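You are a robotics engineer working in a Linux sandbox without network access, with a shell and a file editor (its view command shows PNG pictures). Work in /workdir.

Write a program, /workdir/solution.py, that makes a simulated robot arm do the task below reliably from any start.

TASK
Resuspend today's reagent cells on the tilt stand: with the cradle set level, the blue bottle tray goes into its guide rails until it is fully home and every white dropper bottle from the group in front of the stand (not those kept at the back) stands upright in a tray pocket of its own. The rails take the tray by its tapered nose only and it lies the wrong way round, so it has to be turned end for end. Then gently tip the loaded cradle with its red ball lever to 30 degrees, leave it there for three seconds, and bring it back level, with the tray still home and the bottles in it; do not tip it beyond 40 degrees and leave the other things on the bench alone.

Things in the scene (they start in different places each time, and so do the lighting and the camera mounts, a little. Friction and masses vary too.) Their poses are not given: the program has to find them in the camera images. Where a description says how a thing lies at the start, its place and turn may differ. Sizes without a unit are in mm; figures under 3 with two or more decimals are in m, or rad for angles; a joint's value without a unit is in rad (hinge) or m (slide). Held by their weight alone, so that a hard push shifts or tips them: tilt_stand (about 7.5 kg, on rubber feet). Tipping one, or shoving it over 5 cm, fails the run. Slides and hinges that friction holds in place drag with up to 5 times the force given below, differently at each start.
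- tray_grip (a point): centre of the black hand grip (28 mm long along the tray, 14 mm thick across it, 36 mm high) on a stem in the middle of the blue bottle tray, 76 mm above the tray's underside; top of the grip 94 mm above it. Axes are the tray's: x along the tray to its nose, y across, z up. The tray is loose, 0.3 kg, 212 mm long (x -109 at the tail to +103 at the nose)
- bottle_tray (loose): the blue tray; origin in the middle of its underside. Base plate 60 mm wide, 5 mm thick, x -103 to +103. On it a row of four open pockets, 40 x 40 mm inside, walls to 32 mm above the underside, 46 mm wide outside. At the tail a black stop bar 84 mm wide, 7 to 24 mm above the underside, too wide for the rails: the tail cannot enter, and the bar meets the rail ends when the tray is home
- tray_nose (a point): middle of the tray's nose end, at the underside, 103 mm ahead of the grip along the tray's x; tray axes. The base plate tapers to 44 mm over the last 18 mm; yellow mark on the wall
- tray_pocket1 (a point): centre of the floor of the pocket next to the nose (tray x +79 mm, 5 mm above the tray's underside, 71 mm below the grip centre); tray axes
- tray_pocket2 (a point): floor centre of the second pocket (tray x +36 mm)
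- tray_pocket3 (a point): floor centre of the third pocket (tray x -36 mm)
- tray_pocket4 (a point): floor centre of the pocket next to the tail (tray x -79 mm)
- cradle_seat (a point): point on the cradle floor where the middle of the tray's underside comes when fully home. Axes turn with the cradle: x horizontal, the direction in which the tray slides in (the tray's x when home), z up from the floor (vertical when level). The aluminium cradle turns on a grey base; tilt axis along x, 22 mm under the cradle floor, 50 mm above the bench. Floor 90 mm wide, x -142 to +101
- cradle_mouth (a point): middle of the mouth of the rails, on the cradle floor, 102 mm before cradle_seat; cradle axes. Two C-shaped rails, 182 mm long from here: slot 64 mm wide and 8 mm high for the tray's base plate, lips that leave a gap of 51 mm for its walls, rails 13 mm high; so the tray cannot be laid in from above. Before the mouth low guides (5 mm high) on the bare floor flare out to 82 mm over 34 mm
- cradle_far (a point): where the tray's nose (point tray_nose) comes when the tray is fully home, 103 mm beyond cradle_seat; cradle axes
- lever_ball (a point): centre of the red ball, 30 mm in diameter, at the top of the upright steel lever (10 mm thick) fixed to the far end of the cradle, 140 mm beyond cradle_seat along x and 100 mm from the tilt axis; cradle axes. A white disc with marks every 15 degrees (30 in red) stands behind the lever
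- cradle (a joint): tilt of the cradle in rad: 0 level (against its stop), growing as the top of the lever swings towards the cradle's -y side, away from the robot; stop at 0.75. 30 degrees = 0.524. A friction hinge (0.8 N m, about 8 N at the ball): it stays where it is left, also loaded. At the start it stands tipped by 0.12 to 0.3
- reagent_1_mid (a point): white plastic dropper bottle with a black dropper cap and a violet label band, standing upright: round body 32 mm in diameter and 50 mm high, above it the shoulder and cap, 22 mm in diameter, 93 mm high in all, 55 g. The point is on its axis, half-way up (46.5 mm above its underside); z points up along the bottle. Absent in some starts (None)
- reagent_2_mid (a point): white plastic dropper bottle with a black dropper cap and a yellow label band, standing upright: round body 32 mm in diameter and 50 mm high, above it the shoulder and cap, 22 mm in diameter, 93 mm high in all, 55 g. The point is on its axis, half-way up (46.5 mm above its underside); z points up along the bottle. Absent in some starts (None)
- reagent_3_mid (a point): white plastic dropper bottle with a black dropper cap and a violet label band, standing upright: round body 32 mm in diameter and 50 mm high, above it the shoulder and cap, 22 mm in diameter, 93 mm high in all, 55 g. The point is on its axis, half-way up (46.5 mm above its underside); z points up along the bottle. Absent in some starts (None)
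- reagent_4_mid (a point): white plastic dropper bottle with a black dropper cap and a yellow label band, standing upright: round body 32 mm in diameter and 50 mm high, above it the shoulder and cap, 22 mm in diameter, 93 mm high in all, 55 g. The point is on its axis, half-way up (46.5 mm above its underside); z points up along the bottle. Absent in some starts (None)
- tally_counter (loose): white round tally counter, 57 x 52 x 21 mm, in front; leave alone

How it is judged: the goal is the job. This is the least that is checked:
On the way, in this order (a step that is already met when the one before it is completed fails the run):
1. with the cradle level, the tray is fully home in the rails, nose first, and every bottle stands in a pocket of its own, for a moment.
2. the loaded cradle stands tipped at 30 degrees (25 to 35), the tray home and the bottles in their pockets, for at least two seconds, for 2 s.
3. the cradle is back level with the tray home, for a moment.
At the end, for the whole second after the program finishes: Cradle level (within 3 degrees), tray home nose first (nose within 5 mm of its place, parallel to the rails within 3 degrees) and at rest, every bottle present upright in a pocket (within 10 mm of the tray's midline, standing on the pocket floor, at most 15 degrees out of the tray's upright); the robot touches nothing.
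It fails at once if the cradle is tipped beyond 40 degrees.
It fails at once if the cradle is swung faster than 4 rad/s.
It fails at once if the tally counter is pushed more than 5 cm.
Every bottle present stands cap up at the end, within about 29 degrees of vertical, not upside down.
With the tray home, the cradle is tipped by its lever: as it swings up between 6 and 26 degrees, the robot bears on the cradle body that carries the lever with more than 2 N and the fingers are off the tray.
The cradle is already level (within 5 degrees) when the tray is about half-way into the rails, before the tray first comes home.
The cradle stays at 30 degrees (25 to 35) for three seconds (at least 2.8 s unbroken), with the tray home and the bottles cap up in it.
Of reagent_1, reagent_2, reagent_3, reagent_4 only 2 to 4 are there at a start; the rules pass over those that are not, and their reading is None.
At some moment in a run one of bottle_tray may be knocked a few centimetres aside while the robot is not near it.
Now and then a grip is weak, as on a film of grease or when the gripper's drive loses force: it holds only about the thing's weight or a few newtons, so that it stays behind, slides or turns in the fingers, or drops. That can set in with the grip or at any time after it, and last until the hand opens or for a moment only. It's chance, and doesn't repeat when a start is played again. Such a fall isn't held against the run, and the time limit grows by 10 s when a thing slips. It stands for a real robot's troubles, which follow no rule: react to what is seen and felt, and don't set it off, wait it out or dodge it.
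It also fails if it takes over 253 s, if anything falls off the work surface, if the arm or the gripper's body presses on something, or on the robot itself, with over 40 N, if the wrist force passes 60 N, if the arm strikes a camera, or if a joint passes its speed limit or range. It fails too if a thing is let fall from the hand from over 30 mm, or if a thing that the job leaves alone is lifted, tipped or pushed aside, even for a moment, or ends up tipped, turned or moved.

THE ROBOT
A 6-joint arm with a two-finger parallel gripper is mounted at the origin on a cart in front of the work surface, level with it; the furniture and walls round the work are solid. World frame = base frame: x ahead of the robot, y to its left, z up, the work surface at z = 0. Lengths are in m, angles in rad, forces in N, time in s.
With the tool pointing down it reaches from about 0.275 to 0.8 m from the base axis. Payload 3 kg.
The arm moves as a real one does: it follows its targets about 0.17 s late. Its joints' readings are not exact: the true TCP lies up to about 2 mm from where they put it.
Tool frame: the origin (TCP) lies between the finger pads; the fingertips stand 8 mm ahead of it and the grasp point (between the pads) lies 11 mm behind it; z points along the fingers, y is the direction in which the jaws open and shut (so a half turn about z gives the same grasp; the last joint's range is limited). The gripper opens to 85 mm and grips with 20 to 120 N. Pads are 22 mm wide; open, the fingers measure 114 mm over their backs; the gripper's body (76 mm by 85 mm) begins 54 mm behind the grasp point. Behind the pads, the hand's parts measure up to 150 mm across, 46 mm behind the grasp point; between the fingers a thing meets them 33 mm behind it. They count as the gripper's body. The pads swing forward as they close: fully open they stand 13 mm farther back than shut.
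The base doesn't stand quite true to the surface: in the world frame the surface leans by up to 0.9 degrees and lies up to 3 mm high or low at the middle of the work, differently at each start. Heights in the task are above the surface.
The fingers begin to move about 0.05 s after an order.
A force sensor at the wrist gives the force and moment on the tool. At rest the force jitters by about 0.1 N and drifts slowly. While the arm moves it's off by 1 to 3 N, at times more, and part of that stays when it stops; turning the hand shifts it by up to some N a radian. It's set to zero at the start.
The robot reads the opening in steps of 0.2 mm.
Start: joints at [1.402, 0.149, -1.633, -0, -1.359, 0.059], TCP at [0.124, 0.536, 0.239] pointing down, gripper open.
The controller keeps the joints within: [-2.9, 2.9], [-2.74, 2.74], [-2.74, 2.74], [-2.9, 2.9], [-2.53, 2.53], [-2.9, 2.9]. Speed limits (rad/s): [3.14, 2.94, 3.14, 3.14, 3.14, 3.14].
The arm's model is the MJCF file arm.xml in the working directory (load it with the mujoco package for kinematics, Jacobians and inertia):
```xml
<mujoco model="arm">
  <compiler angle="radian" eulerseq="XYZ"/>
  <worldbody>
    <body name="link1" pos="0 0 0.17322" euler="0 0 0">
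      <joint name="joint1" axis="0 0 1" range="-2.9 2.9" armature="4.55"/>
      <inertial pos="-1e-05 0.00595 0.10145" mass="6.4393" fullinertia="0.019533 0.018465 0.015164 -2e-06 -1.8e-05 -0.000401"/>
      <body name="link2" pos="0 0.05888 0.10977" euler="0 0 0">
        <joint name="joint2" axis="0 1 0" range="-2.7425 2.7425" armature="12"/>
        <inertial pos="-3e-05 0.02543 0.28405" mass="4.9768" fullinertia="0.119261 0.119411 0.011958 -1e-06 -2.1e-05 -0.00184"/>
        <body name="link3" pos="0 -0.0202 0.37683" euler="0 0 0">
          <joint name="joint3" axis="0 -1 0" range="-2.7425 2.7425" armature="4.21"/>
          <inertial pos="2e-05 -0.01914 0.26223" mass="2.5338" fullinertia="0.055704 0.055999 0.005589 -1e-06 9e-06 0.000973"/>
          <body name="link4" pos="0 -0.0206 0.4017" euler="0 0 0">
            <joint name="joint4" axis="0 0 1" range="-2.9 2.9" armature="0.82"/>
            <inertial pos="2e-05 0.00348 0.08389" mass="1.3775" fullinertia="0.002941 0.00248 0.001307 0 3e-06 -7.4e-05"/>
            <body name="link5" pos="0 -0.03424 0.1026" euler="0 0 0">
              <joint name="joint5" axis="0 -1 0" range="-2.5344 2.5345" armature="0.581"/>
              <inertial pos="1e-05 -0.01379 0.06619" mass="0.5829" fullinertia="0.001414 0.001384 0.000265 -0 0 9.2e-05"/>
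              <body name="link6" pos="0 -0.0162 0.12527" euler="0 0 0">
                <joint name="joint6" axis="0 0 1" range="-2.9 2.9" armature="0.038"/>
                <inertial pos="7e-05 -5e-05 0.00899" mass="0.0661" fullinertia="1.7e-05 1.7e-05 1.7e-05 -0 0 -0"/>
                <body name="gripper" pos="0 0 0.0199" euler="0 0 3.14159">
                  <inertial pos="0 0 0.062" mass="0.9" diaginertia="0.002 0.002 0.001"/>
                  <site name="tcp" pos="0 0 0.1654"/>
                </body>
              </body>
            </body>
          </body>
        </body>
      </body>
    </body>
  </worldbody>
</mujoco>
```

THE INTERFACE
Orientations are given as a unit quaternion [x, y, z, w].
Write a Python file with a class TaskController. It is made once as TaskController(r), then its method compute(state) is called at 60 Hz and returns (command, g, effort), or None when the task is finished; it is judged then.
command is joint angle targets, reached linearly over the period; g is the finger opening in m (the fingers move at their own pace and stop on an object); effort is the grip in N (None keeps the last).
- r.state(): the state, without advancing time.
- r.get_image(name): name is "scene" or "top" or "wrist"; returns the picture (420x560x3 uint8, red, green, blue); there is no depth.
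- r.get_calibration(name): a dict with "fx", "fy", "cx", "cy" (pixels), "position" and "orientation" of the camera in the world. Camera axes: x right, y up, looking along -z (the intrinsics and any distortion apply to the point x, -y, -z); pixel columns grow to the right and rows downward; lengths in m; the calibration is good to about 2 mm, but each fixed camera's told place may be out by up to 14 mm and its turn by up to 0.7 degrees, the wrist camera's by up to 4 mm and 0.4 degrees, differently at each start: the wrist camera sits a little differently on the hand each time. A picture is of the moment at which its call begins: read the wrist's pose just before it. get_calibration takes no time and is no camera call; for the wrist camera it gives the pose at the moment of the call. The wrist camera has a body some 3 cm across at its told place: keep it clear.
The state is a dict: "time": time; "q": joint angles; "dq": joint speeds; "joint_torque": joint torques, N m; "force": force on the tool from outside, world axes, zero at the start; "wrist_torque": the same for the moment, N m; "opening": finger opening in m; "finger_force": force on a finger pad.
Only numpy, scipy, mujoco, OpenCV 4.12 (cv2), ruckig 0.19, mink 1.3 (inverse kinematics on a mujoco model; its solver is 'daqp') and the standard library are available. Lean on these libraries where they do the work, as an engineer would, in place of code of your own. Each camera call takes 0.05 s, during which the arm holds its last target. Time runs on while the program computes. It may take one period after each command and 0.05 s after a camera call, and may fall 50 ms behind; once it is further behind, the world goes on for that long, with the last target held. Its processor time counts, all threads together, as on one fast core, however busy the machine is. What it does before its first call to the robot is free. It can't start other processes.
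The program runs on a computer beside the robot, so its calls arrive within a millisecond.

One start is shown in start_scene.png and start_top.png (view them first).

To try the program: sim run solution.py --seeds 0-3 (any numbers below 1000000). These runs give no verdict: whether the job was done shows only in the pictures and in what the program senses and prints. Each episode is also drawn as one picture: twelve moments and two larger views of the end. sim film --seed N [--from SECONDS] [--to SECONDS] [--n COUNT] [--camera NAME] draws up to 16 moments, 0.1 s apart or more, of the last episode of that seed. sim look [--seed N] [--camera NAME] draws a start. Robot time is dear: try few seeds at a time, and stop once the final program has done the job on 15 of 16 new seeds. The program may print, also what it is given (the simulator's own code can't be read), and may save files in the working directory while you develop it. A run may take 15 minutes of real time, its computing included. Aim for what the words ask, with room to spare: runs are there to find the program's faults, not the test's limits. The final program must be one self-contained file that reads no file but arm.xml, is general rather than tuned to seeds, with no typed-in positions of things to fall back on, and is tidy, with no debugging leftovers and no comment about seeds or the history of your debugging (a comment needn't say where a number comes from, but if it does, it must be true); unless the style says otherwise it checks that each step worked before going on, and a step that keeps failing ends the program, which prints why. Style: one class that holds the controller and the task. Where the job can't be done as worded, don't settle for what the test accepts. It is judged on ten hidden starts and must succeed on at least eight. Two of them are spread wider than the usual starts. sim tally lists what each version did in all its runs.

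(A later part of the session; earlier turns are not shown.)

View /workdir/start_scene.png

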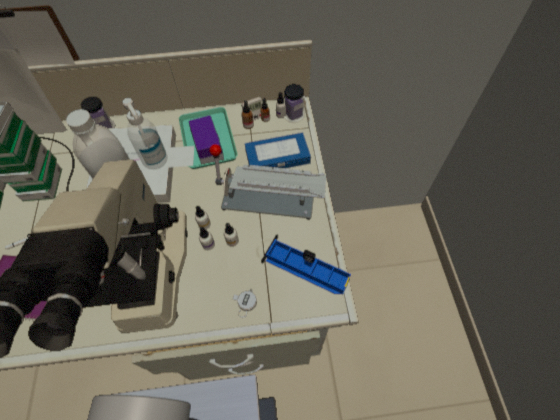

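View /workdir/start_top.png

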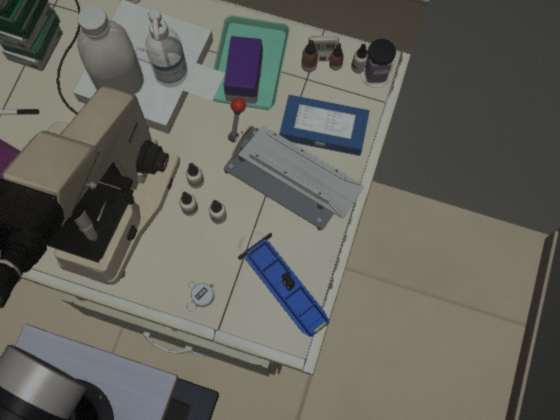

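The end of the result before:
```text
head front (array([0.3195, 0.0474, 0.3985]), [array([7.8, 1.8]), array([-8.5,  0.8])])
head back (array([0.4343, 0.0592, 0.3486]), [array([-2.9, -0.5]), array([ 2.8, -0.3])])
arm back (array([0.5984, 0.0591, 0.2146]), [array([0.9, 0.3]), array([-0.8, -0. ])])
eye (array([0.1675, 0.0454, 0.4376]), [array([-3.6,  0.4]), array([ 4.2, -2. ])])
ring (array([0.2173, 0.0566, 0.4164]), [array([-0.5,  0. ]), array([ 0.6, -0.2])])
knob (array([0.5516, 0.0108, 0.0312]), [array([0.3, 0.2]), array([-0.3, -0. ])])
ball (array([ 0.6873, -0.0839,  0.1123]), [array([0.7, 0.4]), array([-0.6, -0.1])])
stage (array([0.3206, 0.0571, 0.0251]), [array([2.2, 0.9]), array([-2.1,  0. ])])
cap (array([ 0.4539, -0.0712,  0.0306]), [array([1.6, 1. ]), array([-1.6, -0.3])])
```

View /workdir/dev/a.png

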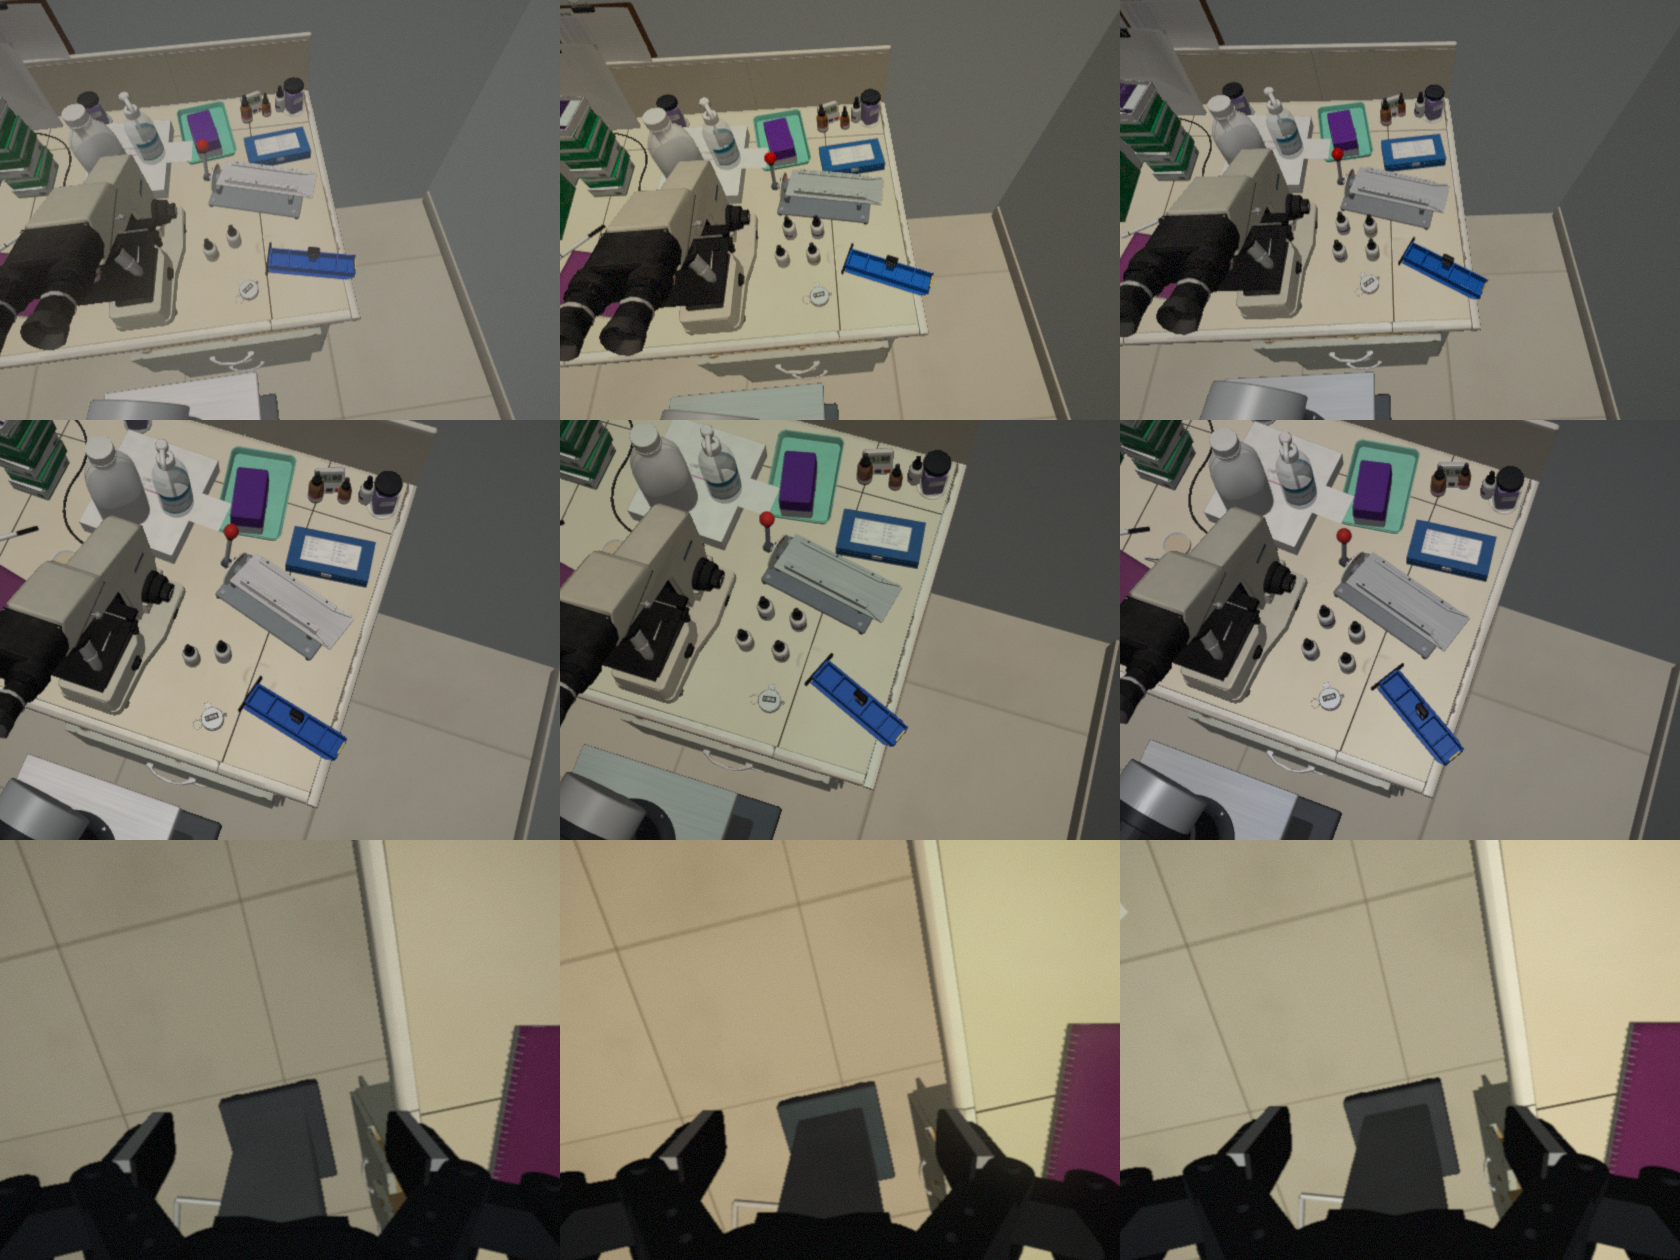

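```bash
cd /workdir; cat > dev/p1.py <<'E'
import numpy as np, pickle, mujoco, mink
from ruckig import Ruckig, InputParameter, Trajectory
from scipy.spatial.transform import Rotation as Rot
DT=1/60
def down(yaw):
    c,s=np.cos(yaw),np.sin(yaw)
    return np.array([[c,s,0],[s,-c,0],[0,0,-1.]])
class TaskController:
    def __init__(s,r):
        s.r=r; s.m=mujoco.MjModel.from_xml_path('arm.xml'); s.cfg=mink.Configuration(s.m)
        s.task=mink.FrameTask('tcp','site',1.,0.3); s.g=0.085; s.gen=s.run(); s.q=None; s.log=[]
    def compute(s,st):
        s.st=st
        if s.q is None: s.q=st['q'].copy()
        try: next(s.gen)
        except StopIteration: return None
        return s.q,s.g,40
    def fk(s,q):
        s.cfg.update(q); T=s.cfg.get_transform_frame_to_world('tcp','site'); return T.translation().copy(),T.rotation().as_matrix()
    def ik(s,p,R,q,n=3):
        s.cfg.update(q); s.task.set_target(mink.SE3.from_rotation_and_translation(mink.SO3.from_matrix(R),np.array(p,float)))
        for _ in range(n): s.cfg.integrate_inplace(mink.solve_ik(s.cfg,[s.task],1.,'daqp',1e-6),1.)
        return s.cfg.q.copy()
    def prof(s,a,b,v,acc):
        n=len(a); i=InputParameter(n); i.current_position=list(a); i.target_position=list(b); i.max_velocity=[v]*n; i.max_acceleration=[acc]*n; i.max_jerk=[acc*6]*n
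        t=Trajectory(n); Ruckig(n).calculate(i,t)
        for k in range(1,int(t.duration/DT)+2): yield np.array(t.at_time(min(k*DT,t.duration))[0])
    def mj(s,q):
        for s.q in s.prof(s.q,q,1.,2.): yield
    def ml(s,p,yaw):
        p0,R=s.fk(s.q); y0=np.arctan2(R[1,0],R[0,0]); p=np.array(p); L=max(np.linalg.norm(p-p0),abs(yaw-y0)*.15)
        for u in s.prof([0],[1],.25/L,.6/L):
            s.q=s.ik(p0+u[0]*(p-p0),down(y0+u[0]*(yaw-y0)),s.q); yield
    def snap(s,names=('wrist',)):
        for _ in range(30): yield
        d={'st':s.r.state(),'qc':s.q}
        for n in names: d[n]=(s.r.get_calibration(n),s.r.get_image(n))
        print(len(s.log),round(s.st['time'],1),np.round(s.st['q'],2),np.round(1e3*(s.fk(s.st['q'])[0]-s.fk(s.q)[0]),2),np.round(s.st['force'],1),np.round(s.st['wrist_torque'],2))
        s.log.append(d)
    def run(s):
        A=('wrist','top','scene')
        yield from s.snap(A)
        for q1 in (1.4,.8,.35,-.1,-.5):
            yield from s.mj([q1,-.3,-1.3,0,-2.14,1.57]); yield from s.snap(A)
        for p,y in [((.45,-.25,.35),-1.8),((.5,-.2,.25),-1.8),((.56,-.22,.22),-1.8),((.56,-.15,.24),-1.8),((.56,-.25,.22),-.3),((.56,-.25,.22),1.3),((.45,-.18,.2),1.3),((.38,-.31,.17),1.3),((.38,-.31,.17),-1.8),((.46,-.12,.16),-1.8)]:
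            yield from s.ml(p,y); yield from s.snap(A)
        for s.g in (.045,.022,0):
            for _ in range(20): yield
            yield from s.snap()
        pickle.dump(s.log,open('/workdir/dev/p1_%d.pkl'%(abs(s.log[0]['top'][0]['position'][0])*1e6),'wb'))
E
time sim run dev/p1.py --seeds 1; ls pics dev
```

```text
seed 1: ran (35.17 s)
  peaks (forces smoothed over 0.04 s; joint_speed as a share of its limit): {'wrist_N': 1.25, 'joint_speed': 0.57}
  printed:
    0 0.5 [ 1.4   0.15 -1.63  0.   -1.36  0.06] [-0.  0.  0.] [ 0.1 -0.   0.1] [-0.01  0.    0.01]
    1 3.3 [ 1.4  -0.3  -1.3   0.   -2.14  1.57] [-0.53  0.53 -0.71] [-7.   1.3 -0.2] [ 0.01  0.04 -0.05]
    2 5.3 [ 0.8  -0.3  -1.3   0.   -2.14  1.57] [-0.23  0.06  0.3 ] [-8.1  3.8  0.2] [ 0.02  0.04 -0.09]
    3 7.0 [ 0.35 -0.3  -1.3   0.   -2.14  1.57] [-0.18  0.16  0.31] [-7.5  6.1 -0. ] [ 0.02  0.05 -0.12]
    4 8.8 [-0.1  -0.3  -1.3   0.   -2.14  1.57] [-0.1   0.22  0.31] [-6.7  8.2  0.2] [ 0.05  0.03 -0.17]
    5 10.6 [-0.5  -0.3  -1.3   0.   -2.14  1.57] [-0.34  0.41  0.3 ] [-4.5  9.1 -0.1] [ 0.06  0.04 -0.15]
    6 13.1 [-0.44  0.02 -1.55  0.   -1.57  1.36] [-0.46  0.27 -0.56] [-6.   8.3  0.2] [ 0.06  0.02 -0.15]
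    7 14.9 [-0.32  0.11 -1.65  0.   -1.38  1.48] [ 0.02 -0.14  0.37] [-6.1  8.5 -0.1] [ 0.02  0.04 -0.15]
    8 16.4 [-0.32  0.29 -1.5   0.   -1.34  1.48] [-0.12 -0.02  0.45] [-6.2  8.1  0.1] [ 0.03  0.04 -0.16]
    9 17.9 [-0.21  0.23 -1.54  0.   -1.37  1.59] [ 0.02 -0.11 -0.27] [-6.   8.7  0. ] [ 0.04  0.03 -0.15]
    10 20.1 [-0.37  0.32 -1.47  0.   -1.35 -0.07] [-0.46  0.77  0.04] [-7.6  1.4 -0.1] [ 0.    0.04 -0.05]
    11 22.3 [-0.37  0.32 -1.47  0.   -1.35 -1.67] [-0.06  0.02 -0.02] [-0.1  0.1 -0.1] [0.   0.01 0.02]
    12 24.1 [-0.31  0.01 -1.87  0.   -1.27 -1.61] [ 0.19 -0.13 -0.07] [ 0.  -0.1 -0.3] [-0.    0.    0.02]
    13 25.9 [-0.62  0.05 -1.89  0.   -1.21 -1.92] [-0.08  0.34 -0.13] [ 0.1  0.5 -0. ] [-0.   -0.01  0.01]
    14 29.0 [-0.62  0.05 -1.89  0.   -1.21  1.18] [-0.01  0.03 -0.02] [-5.8  8.6 -0.3] [ 0.04  0.04 -0.15]
    15 31.1 [-0.19  0.02 -1.94  0.   -1.19  1.61] [-0.26 -0.15 -0.11] [-5.8  8.2  0. ] [ 0.03  0.02 -0.15]
    16 32.0 [-0.19  0.02 -1.94  0.   -1.19  1.61] [-0.05  0.04 -0.02] [-6.1  8.1  0. ] [ 0.04  0.03 -0.15]
    17 32.9 [-0.19  0.02 -1.94  0.   -1.19  1.61] [-0.05  0.03 -0.02] [-6.1  8.1  0.1] [ 0.03  0.05 -0.17]
    18 33.8 [-0.19  0.02 -1.94  0.   -1.19  1.61] [-0.05  0.03 -0.02] [-6.1  8.1  0.1] [ 0.05  0.04 -0.16]
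seed 1 drawn, picture: /workdir/pics/film_5_1.png
1 run
dev:
a.png
b.png
m.png
p0.py
p0_114235.pkl
p0_120567.pkl
p0_90856.pkl
p0_93387.pkl
p1.py
p1_120567.pkl
u.py

pics:
film_5_1.png
look_1.png
look_2.png
look_3.png
look_4.png
look_5.png
look_6.png
look_7.png
look_8.png

real	2m4.847s
user	0m0.050s
sys	0m0.008s
```

```bash
cd /workdir/dev; python -c "
from u import *
L=pickle.load(open('p1_120567.pkl','rb'))
def mos(l,n): return np.vstack([np.hstack(l[k:k+n]) for k in range(0,len(l),n)])[...,::-1]
cv2.imwrite('a.png',mos([L[i]['wrist'][1] for i in range(1,10)],3))
cv2.imwrite('b.png',mos([L[i]['wrist'][1] for i in range(10,19)],3))
cv2.imwrite('c.png',mos([L[i][n][1] for n in ('top','scene') for i in (4,9,14)],3))
"
```

View /workdir/dev/a.png

View /workdir/dev/b.png

View /workdir/dev/c.png

View /workdir/pics/film_5_1.png

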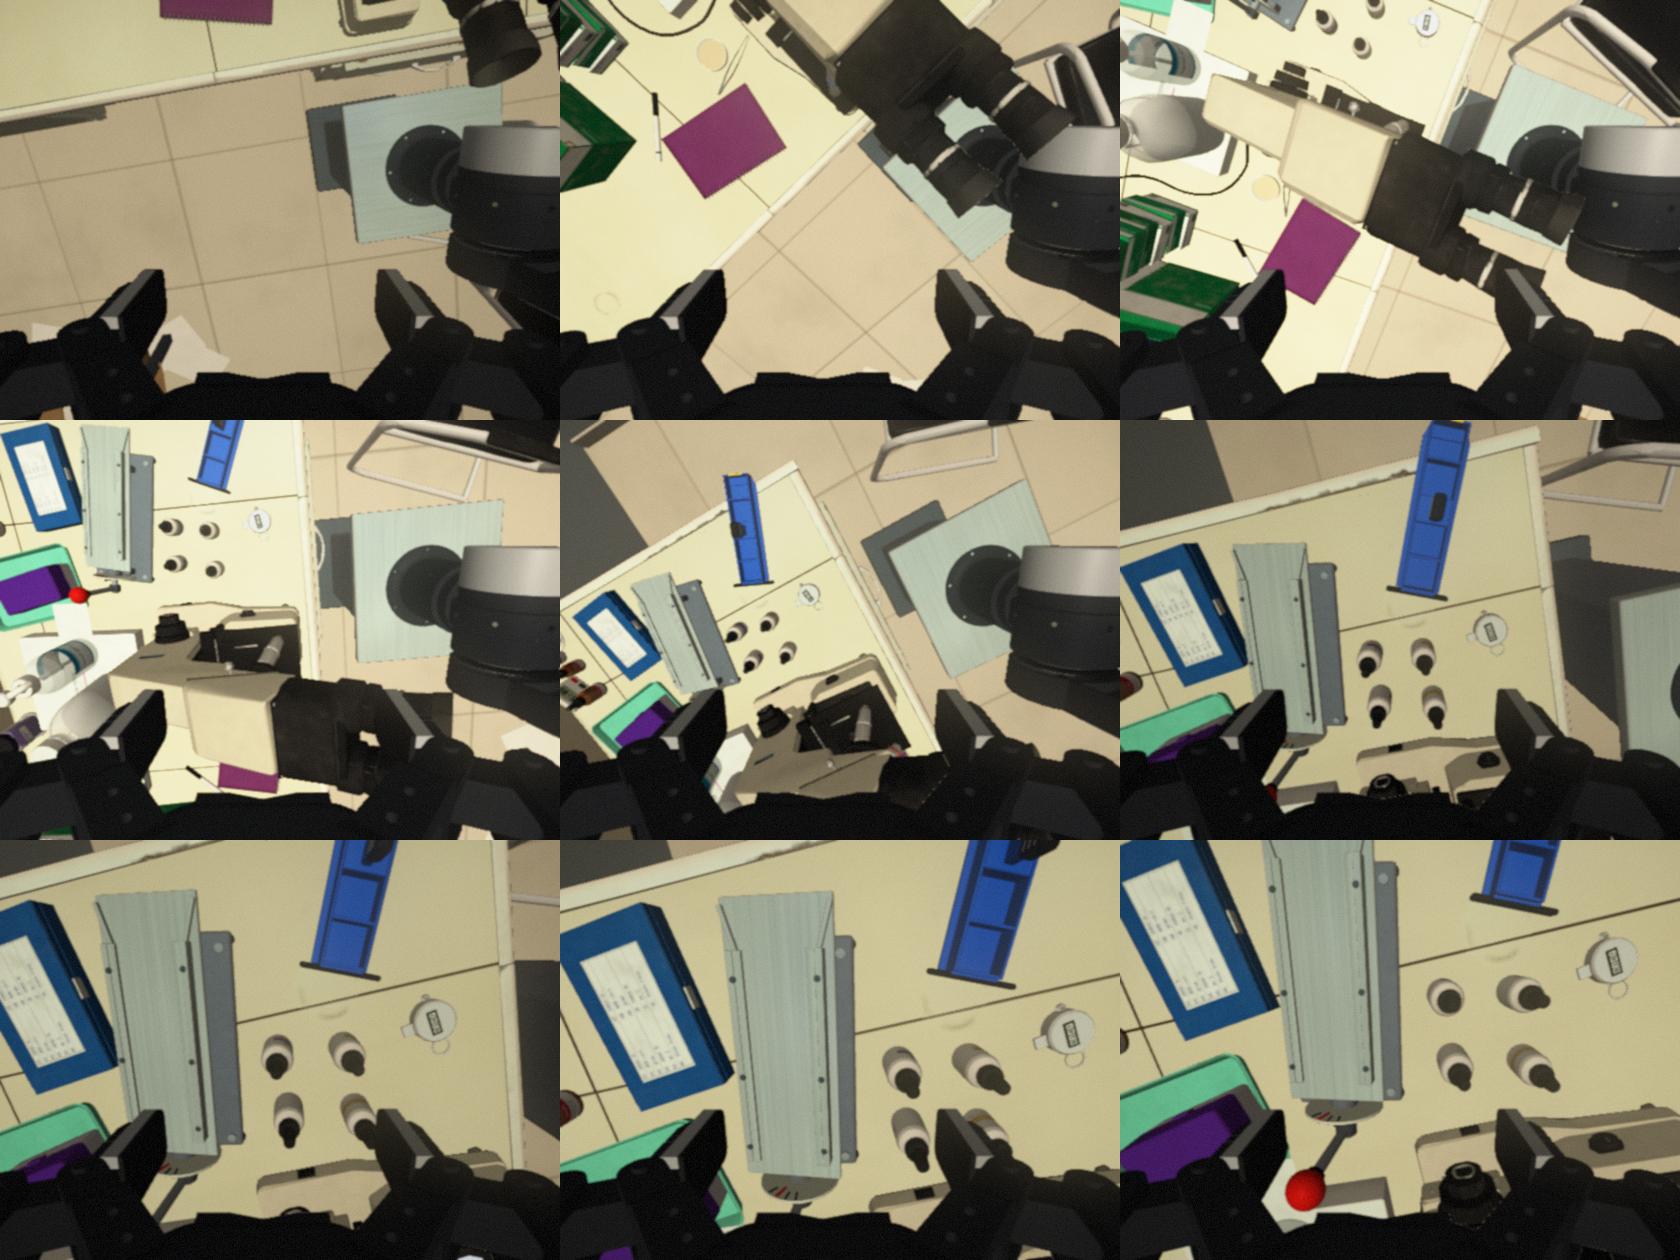

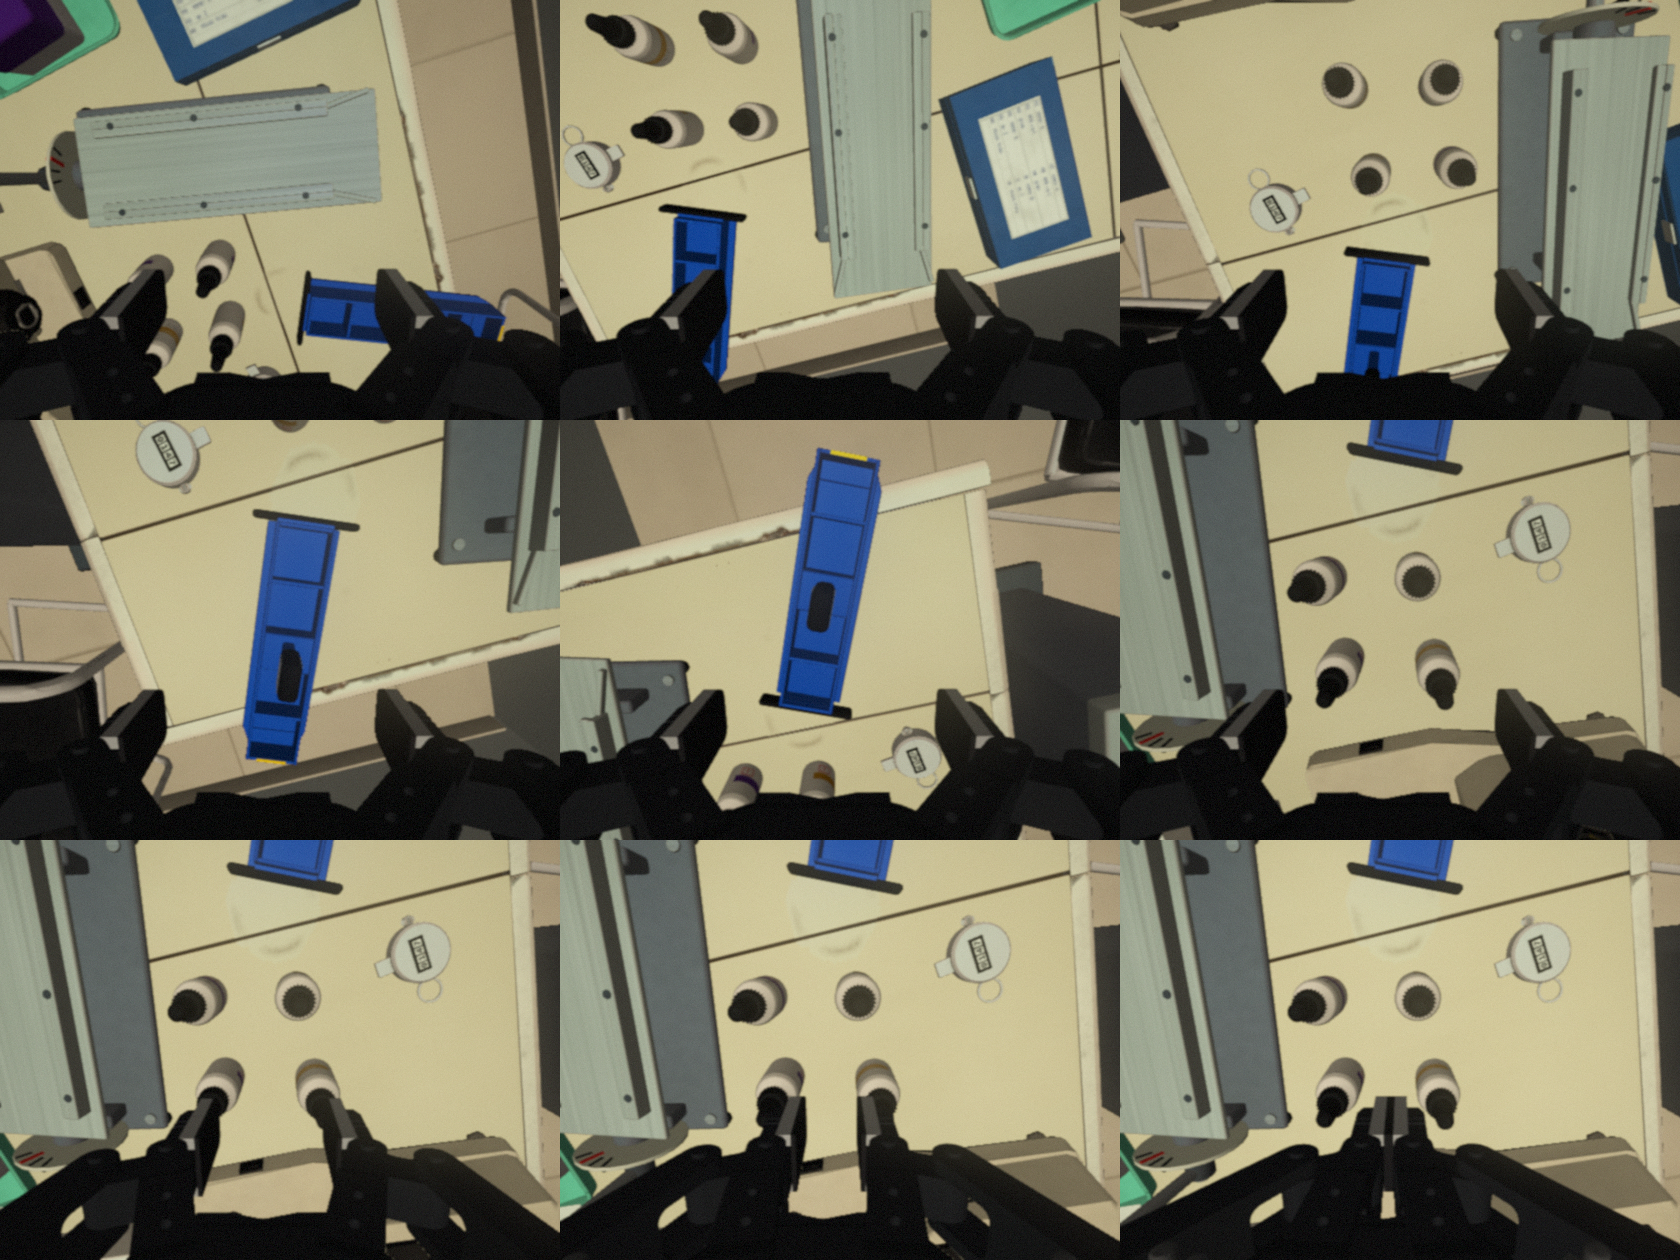

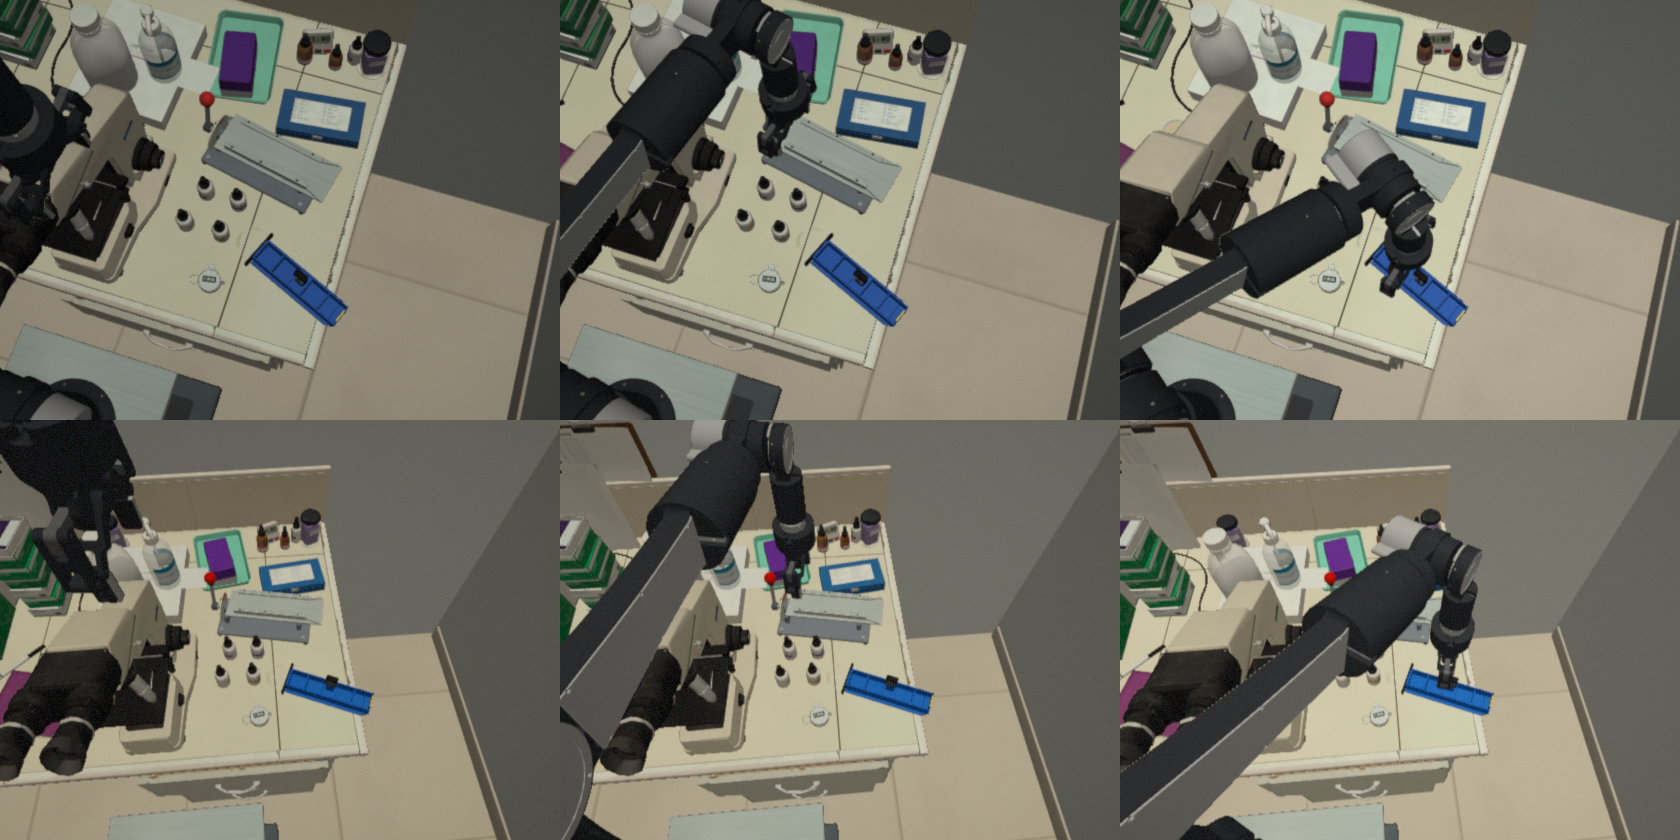

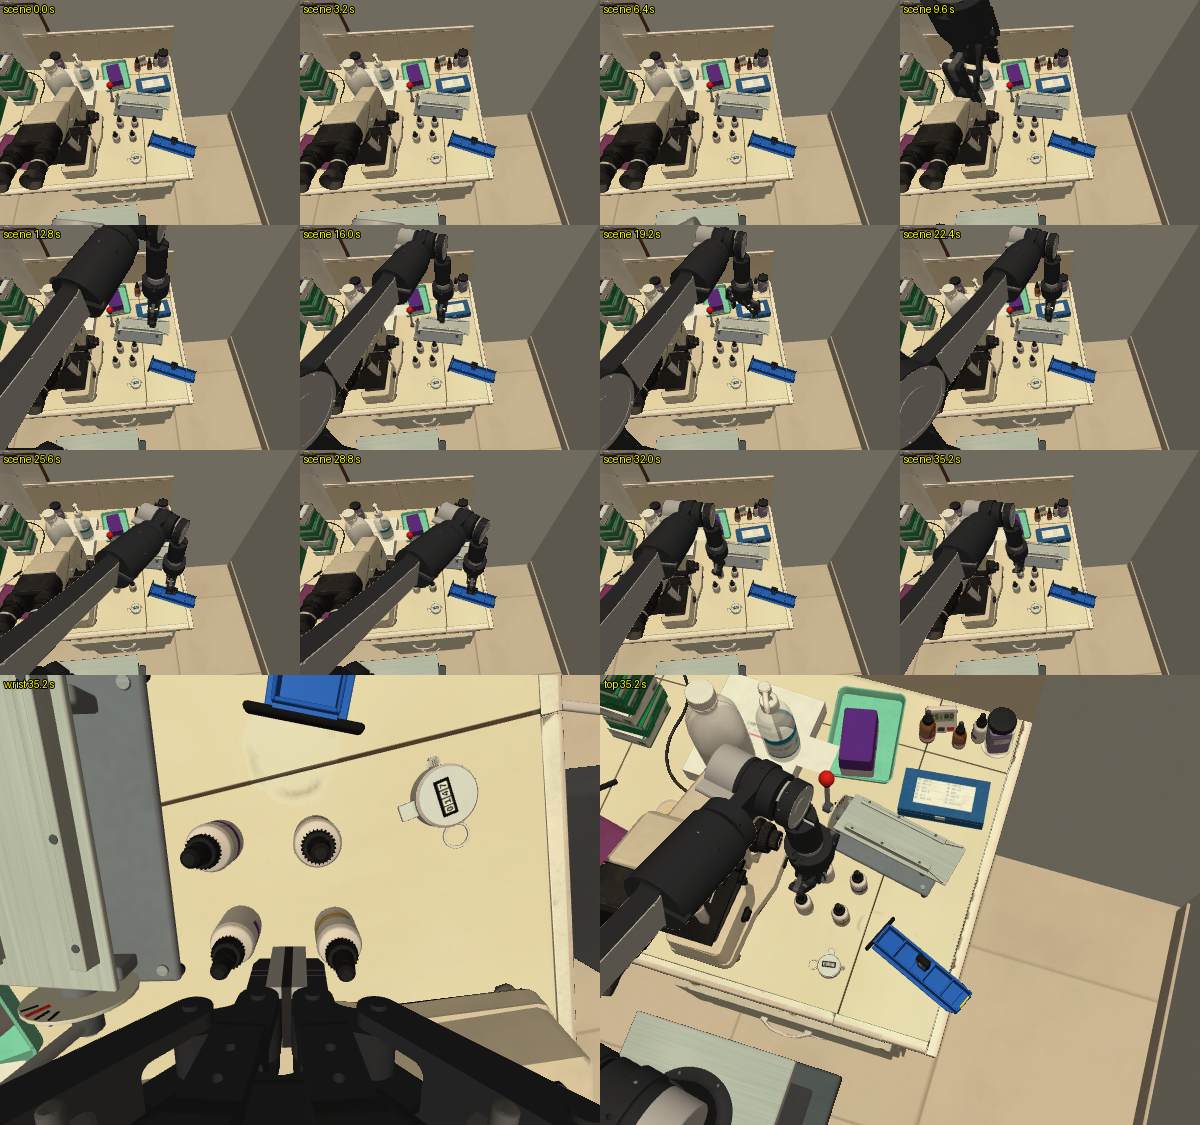

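```bash
cd /workdir/dev; cat > ba.py <<'E'
from u import *
from scipy.optimize import least_squares
L=pickle.load(open('p1_120567.pkl','rb'))
def spots(im):
    g=cv2.GaussianBlur(cv2.cvtColor(im,cv2.COLOR_RGB2GRAY).astype('f4'),(0,0),.8)
    bg=cv2.medianBlur(g.astype('u1'),21).astype('f4')
    r=1-g/(bg+1)
    n,lab,st,ce=cv2.connectedComponentsWithStats(((r>.25)&(bg>50)).astype('u1'))
    o=[]
    for i in range(1,n):
        x,y,w,h,a=st[i]
        if 10<a<130 and max(w,h)<1.6*min(w,h) and a>.6*w*h:o.append(ce[i])
    return np.array(o)
def ball(im):
    f=im.astype(int);m=(f[...,0]>2*f[...,1]+15)&(f[...,0]>2*f[...,2]+15)
    n,lab,st,ce=cv2.connectedComponentsWithStats(m.astype('u1'));i=1+st[1:,4].argmax();return ce[i],st[i]
c8=L[8]['wrist'][0]
P=[tri([(c8,np.array(a)-[560,840]),(L[10]['wrist'][0],np.array(b))])[0] for a,b in [((732,979),(298,107)),((742,1074),(193,118)),((749,1146),(110,126)),((817,978),(305,196)),((821,1079),(204,204)),((824,1152),(122,212))]]
P=np.array(P);obs=[]
for v in (6,7,8,9,10,11,12,15):
    c,im=L[v]['wrist'];S=spots(im)
    for k,u in enumerate(proj(c,P)):
        d=np.linalg.norm(S-u,axis=1)
        if d.min()<12:obs.append((v,k,S[d.argmin()]))
    print(v,len(S),sum(o[0]==v for o in obs))
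for v in(4,9): b=ball(L[v]['wrist'][1]);print(b);obs.append((v,6,b[0]))
P=np.vstack([P,[.67,-.06,.15]])
def cam(v,e):
    c=dict(L[v]['wrist'][0]);R=Rot.from_quat(c['orientation']);c['position']=c['position']+R.apply(e[:3]);c['orientation']=(R*Rot.from_rotvec(e[3:6])).as_quat();return c
def res(x):
    Q=x[6:].reshape(-1,3);return np.r_[np.concatenate([proj(cam(v,x),Q[k])-u for v,k,u in obs])/.3,x[:3]/.002,x[3:6]/.004]
r=least_squares(res,np.r_[np.zeros(6),P.ravel()],x_scale=.001);E=r.x[:6];Q=r.x[6:].reshape(-1,3)
C=lambda v:cam(v,E)
if __name__=='__main__':
  print(E,np.sqrt(np.diag(np.linalg.inv(r.jac.T@r.jac)))[:9],Q,r.fun[:-6].std()*.3,sep='\n')
ex=Q[2]+Q[5]-Q[0]-Q[3];ex/=np.linalg.norm(ex);ey=Q[3:6].mean(0)-Q[:3].mean(0);ey-=ex*(ex@ey);ey/=np.linalg.norm(ey);RR=np.c_[ex,ey,np.cross(ex,ey)];O=Q[:6].mean(0)
if __name__=='__main__':
  print(RR,(Q-O)@RR,sep='\n')
  A=lambda v,x,y:(C(v),np.array([x%560,y%420]))
  for n,o in [('floor corner',[A(8,719,897),A(10,374,88),A(11,931,285)]),('fc2',[A(8,833,891),A(10,381,201),A(11,835,297)]),('fc3',[A(8,840,1178),A(10,90,227)])]:
    p,e=tri(o);print(n,(p-O)@RR,e)
  for n,o in [('eyeR ring',[A(2,1012,93),A(3,1522,194)]),('eyeR tip',[A(2,1050,133),A(3,1577,215)]),('eyeL ring',[A(2,936,162),A(3,1486,268)]),('head FR',[A(3,1398,137),A(4,279,680)]),('head BR',[A(3,1303,100),A(4,190,672)]),('arm BR',[A(3,1213,76),A(4,112,672)]),('knob',[A(4,168,617),A(9,1462,1170),A(6,1383,780)]),('stage FR',[A(4,299,626),A(5,877,684)]),('stage BR',[A(4,213,629),A(5,805,714)]),('base c1',[A(8,853,936),A(13,438,562)]),('base c2',[A(9,1403,1097),A(12,1499,22)])]:
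    print(n,*tri(o))
  z=lambda v,x,y,w:cv2.resize(L[v]['wrist'][1][y:y+w,x:x+w,::-1],(800,800),interpolation=cv2.INTER_CUBIC)
  cv2.imwrite('a.png',np.vstack([np.hstack([z(11,10,0,160),z(10,130,230,160)]),np.hstack([z(14,110,15,300),z(13,150,70,300)])]))
E
python ba.py
```

View /workdir/dev/a.png

```text
6 11 1
7 13 5
8 13 6
9 14 6
10 10 6
11 13 6
12 15 3
15 6 2
(array([ 77.9673, 174.6041]), array([ 68, 167,  21,  16, 245], dtype=int32))
(array([185.3032, 349.8712]), array([ 166,  329,   39,   42, 1273], dtype=int32))
[ 0.0009  0.0012  0.0003  0.0004 -0.0046 -0.0024]
[0.0002 0.0006 0.0019 0.0011 0.0008 0.0007 0.0002 0.0001 0.002 ]
[[ 0.6258 -0.2879  0.0787]
 [ 0.6421 -0.2095  0.0781]
 [ 0.6553 -0.1459  0.0776]
 [ 0.5613 -0.2742  0.0898]
 [ 0.5776 -0.196   0.089 ]
 [ 0.5908 -0.1324  0.0886]
 [ 0.6464 -0.0704  0.1524]]
0.24998533384690358
[[ 0.2035 -0.9654  0.1633]
 [ 0.979   0.202  -0.0262]
 [-0.0077  0.1652  0.9862]]
[[-0.0751 -0.0335 -0.    ]
 [ 0.005  -0.0334  0.    ]
 [ 0.07   -0.0334  0.    ]
 [-0.0749  0.0335  0.0001]
 [ 0.005   0.0334 -0.0001]
 [ 0.0699  0.0334  0.    ]
 [ 0.1415  0.0028  0.0703]]
floor corner [-0.1364 -0.0444 -0.0134] [array([-1. , -0.3]), array([0.2, 0.5]), array([-0.4, -0.5])]
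fc2 [-0.1364  0.0443 -0.0156] [array([-0.7, -0.1]), array([-0.2, -0.3]), array([-0.9,  0.2])]
fc3 [ 0.1047  0.0442 -0.0136] [array([-0.1, -0.2]), array([-0.2,  0.1])]
eyeR ring [0.2019 0.0374 0.4355] [array([0.9, 0.4]), array([-0.9, -0.1])]
eyeR tip [0.1565 0.0374 0.4475] [array([3.5, 1.6]), array([-3.7, -0.6])]
eyeL ring [0.1984 0.1177 0.4234] [array([0.9, 0.5]), array([-1. , -0.2])]
head FR [0.3182 0.0335 0.351 ] [array([1.7, 1. ]), array([-1.8, -0.1])]
head BR [0.4411 0.035  0.2918] [array([1.7, 0.9]), array([-1.7,  0.1])]
arm BR [0.5892 0.0513 0.2149] [array([1.3, 0.6]), array([-1.2,  0.1])]
knob [ 0.5287 -0.0024  0.0705] [array([ 1.6, -0.9]), array([-1.1,  0.7]), array([-1.1,  1.3])]
stage FR [0.2836 0.0136 0.1761] [array([-1.3, -0.8]), array([1.5, 0.3])]
stage BR [0.4291 0.0094 0.1599] [array([-0.7, -0.4]), array([0.7, 0.1])]
base c1 [ 0.5244 -0.3008  0.0046] [array([-0. ,  0.2]), array([-0. ,  0.2])]
base c2 [ 0.5732 -0.0641  0.0046] [array([-0.6,  0.9]), array([-0.9,  1.3])]
```

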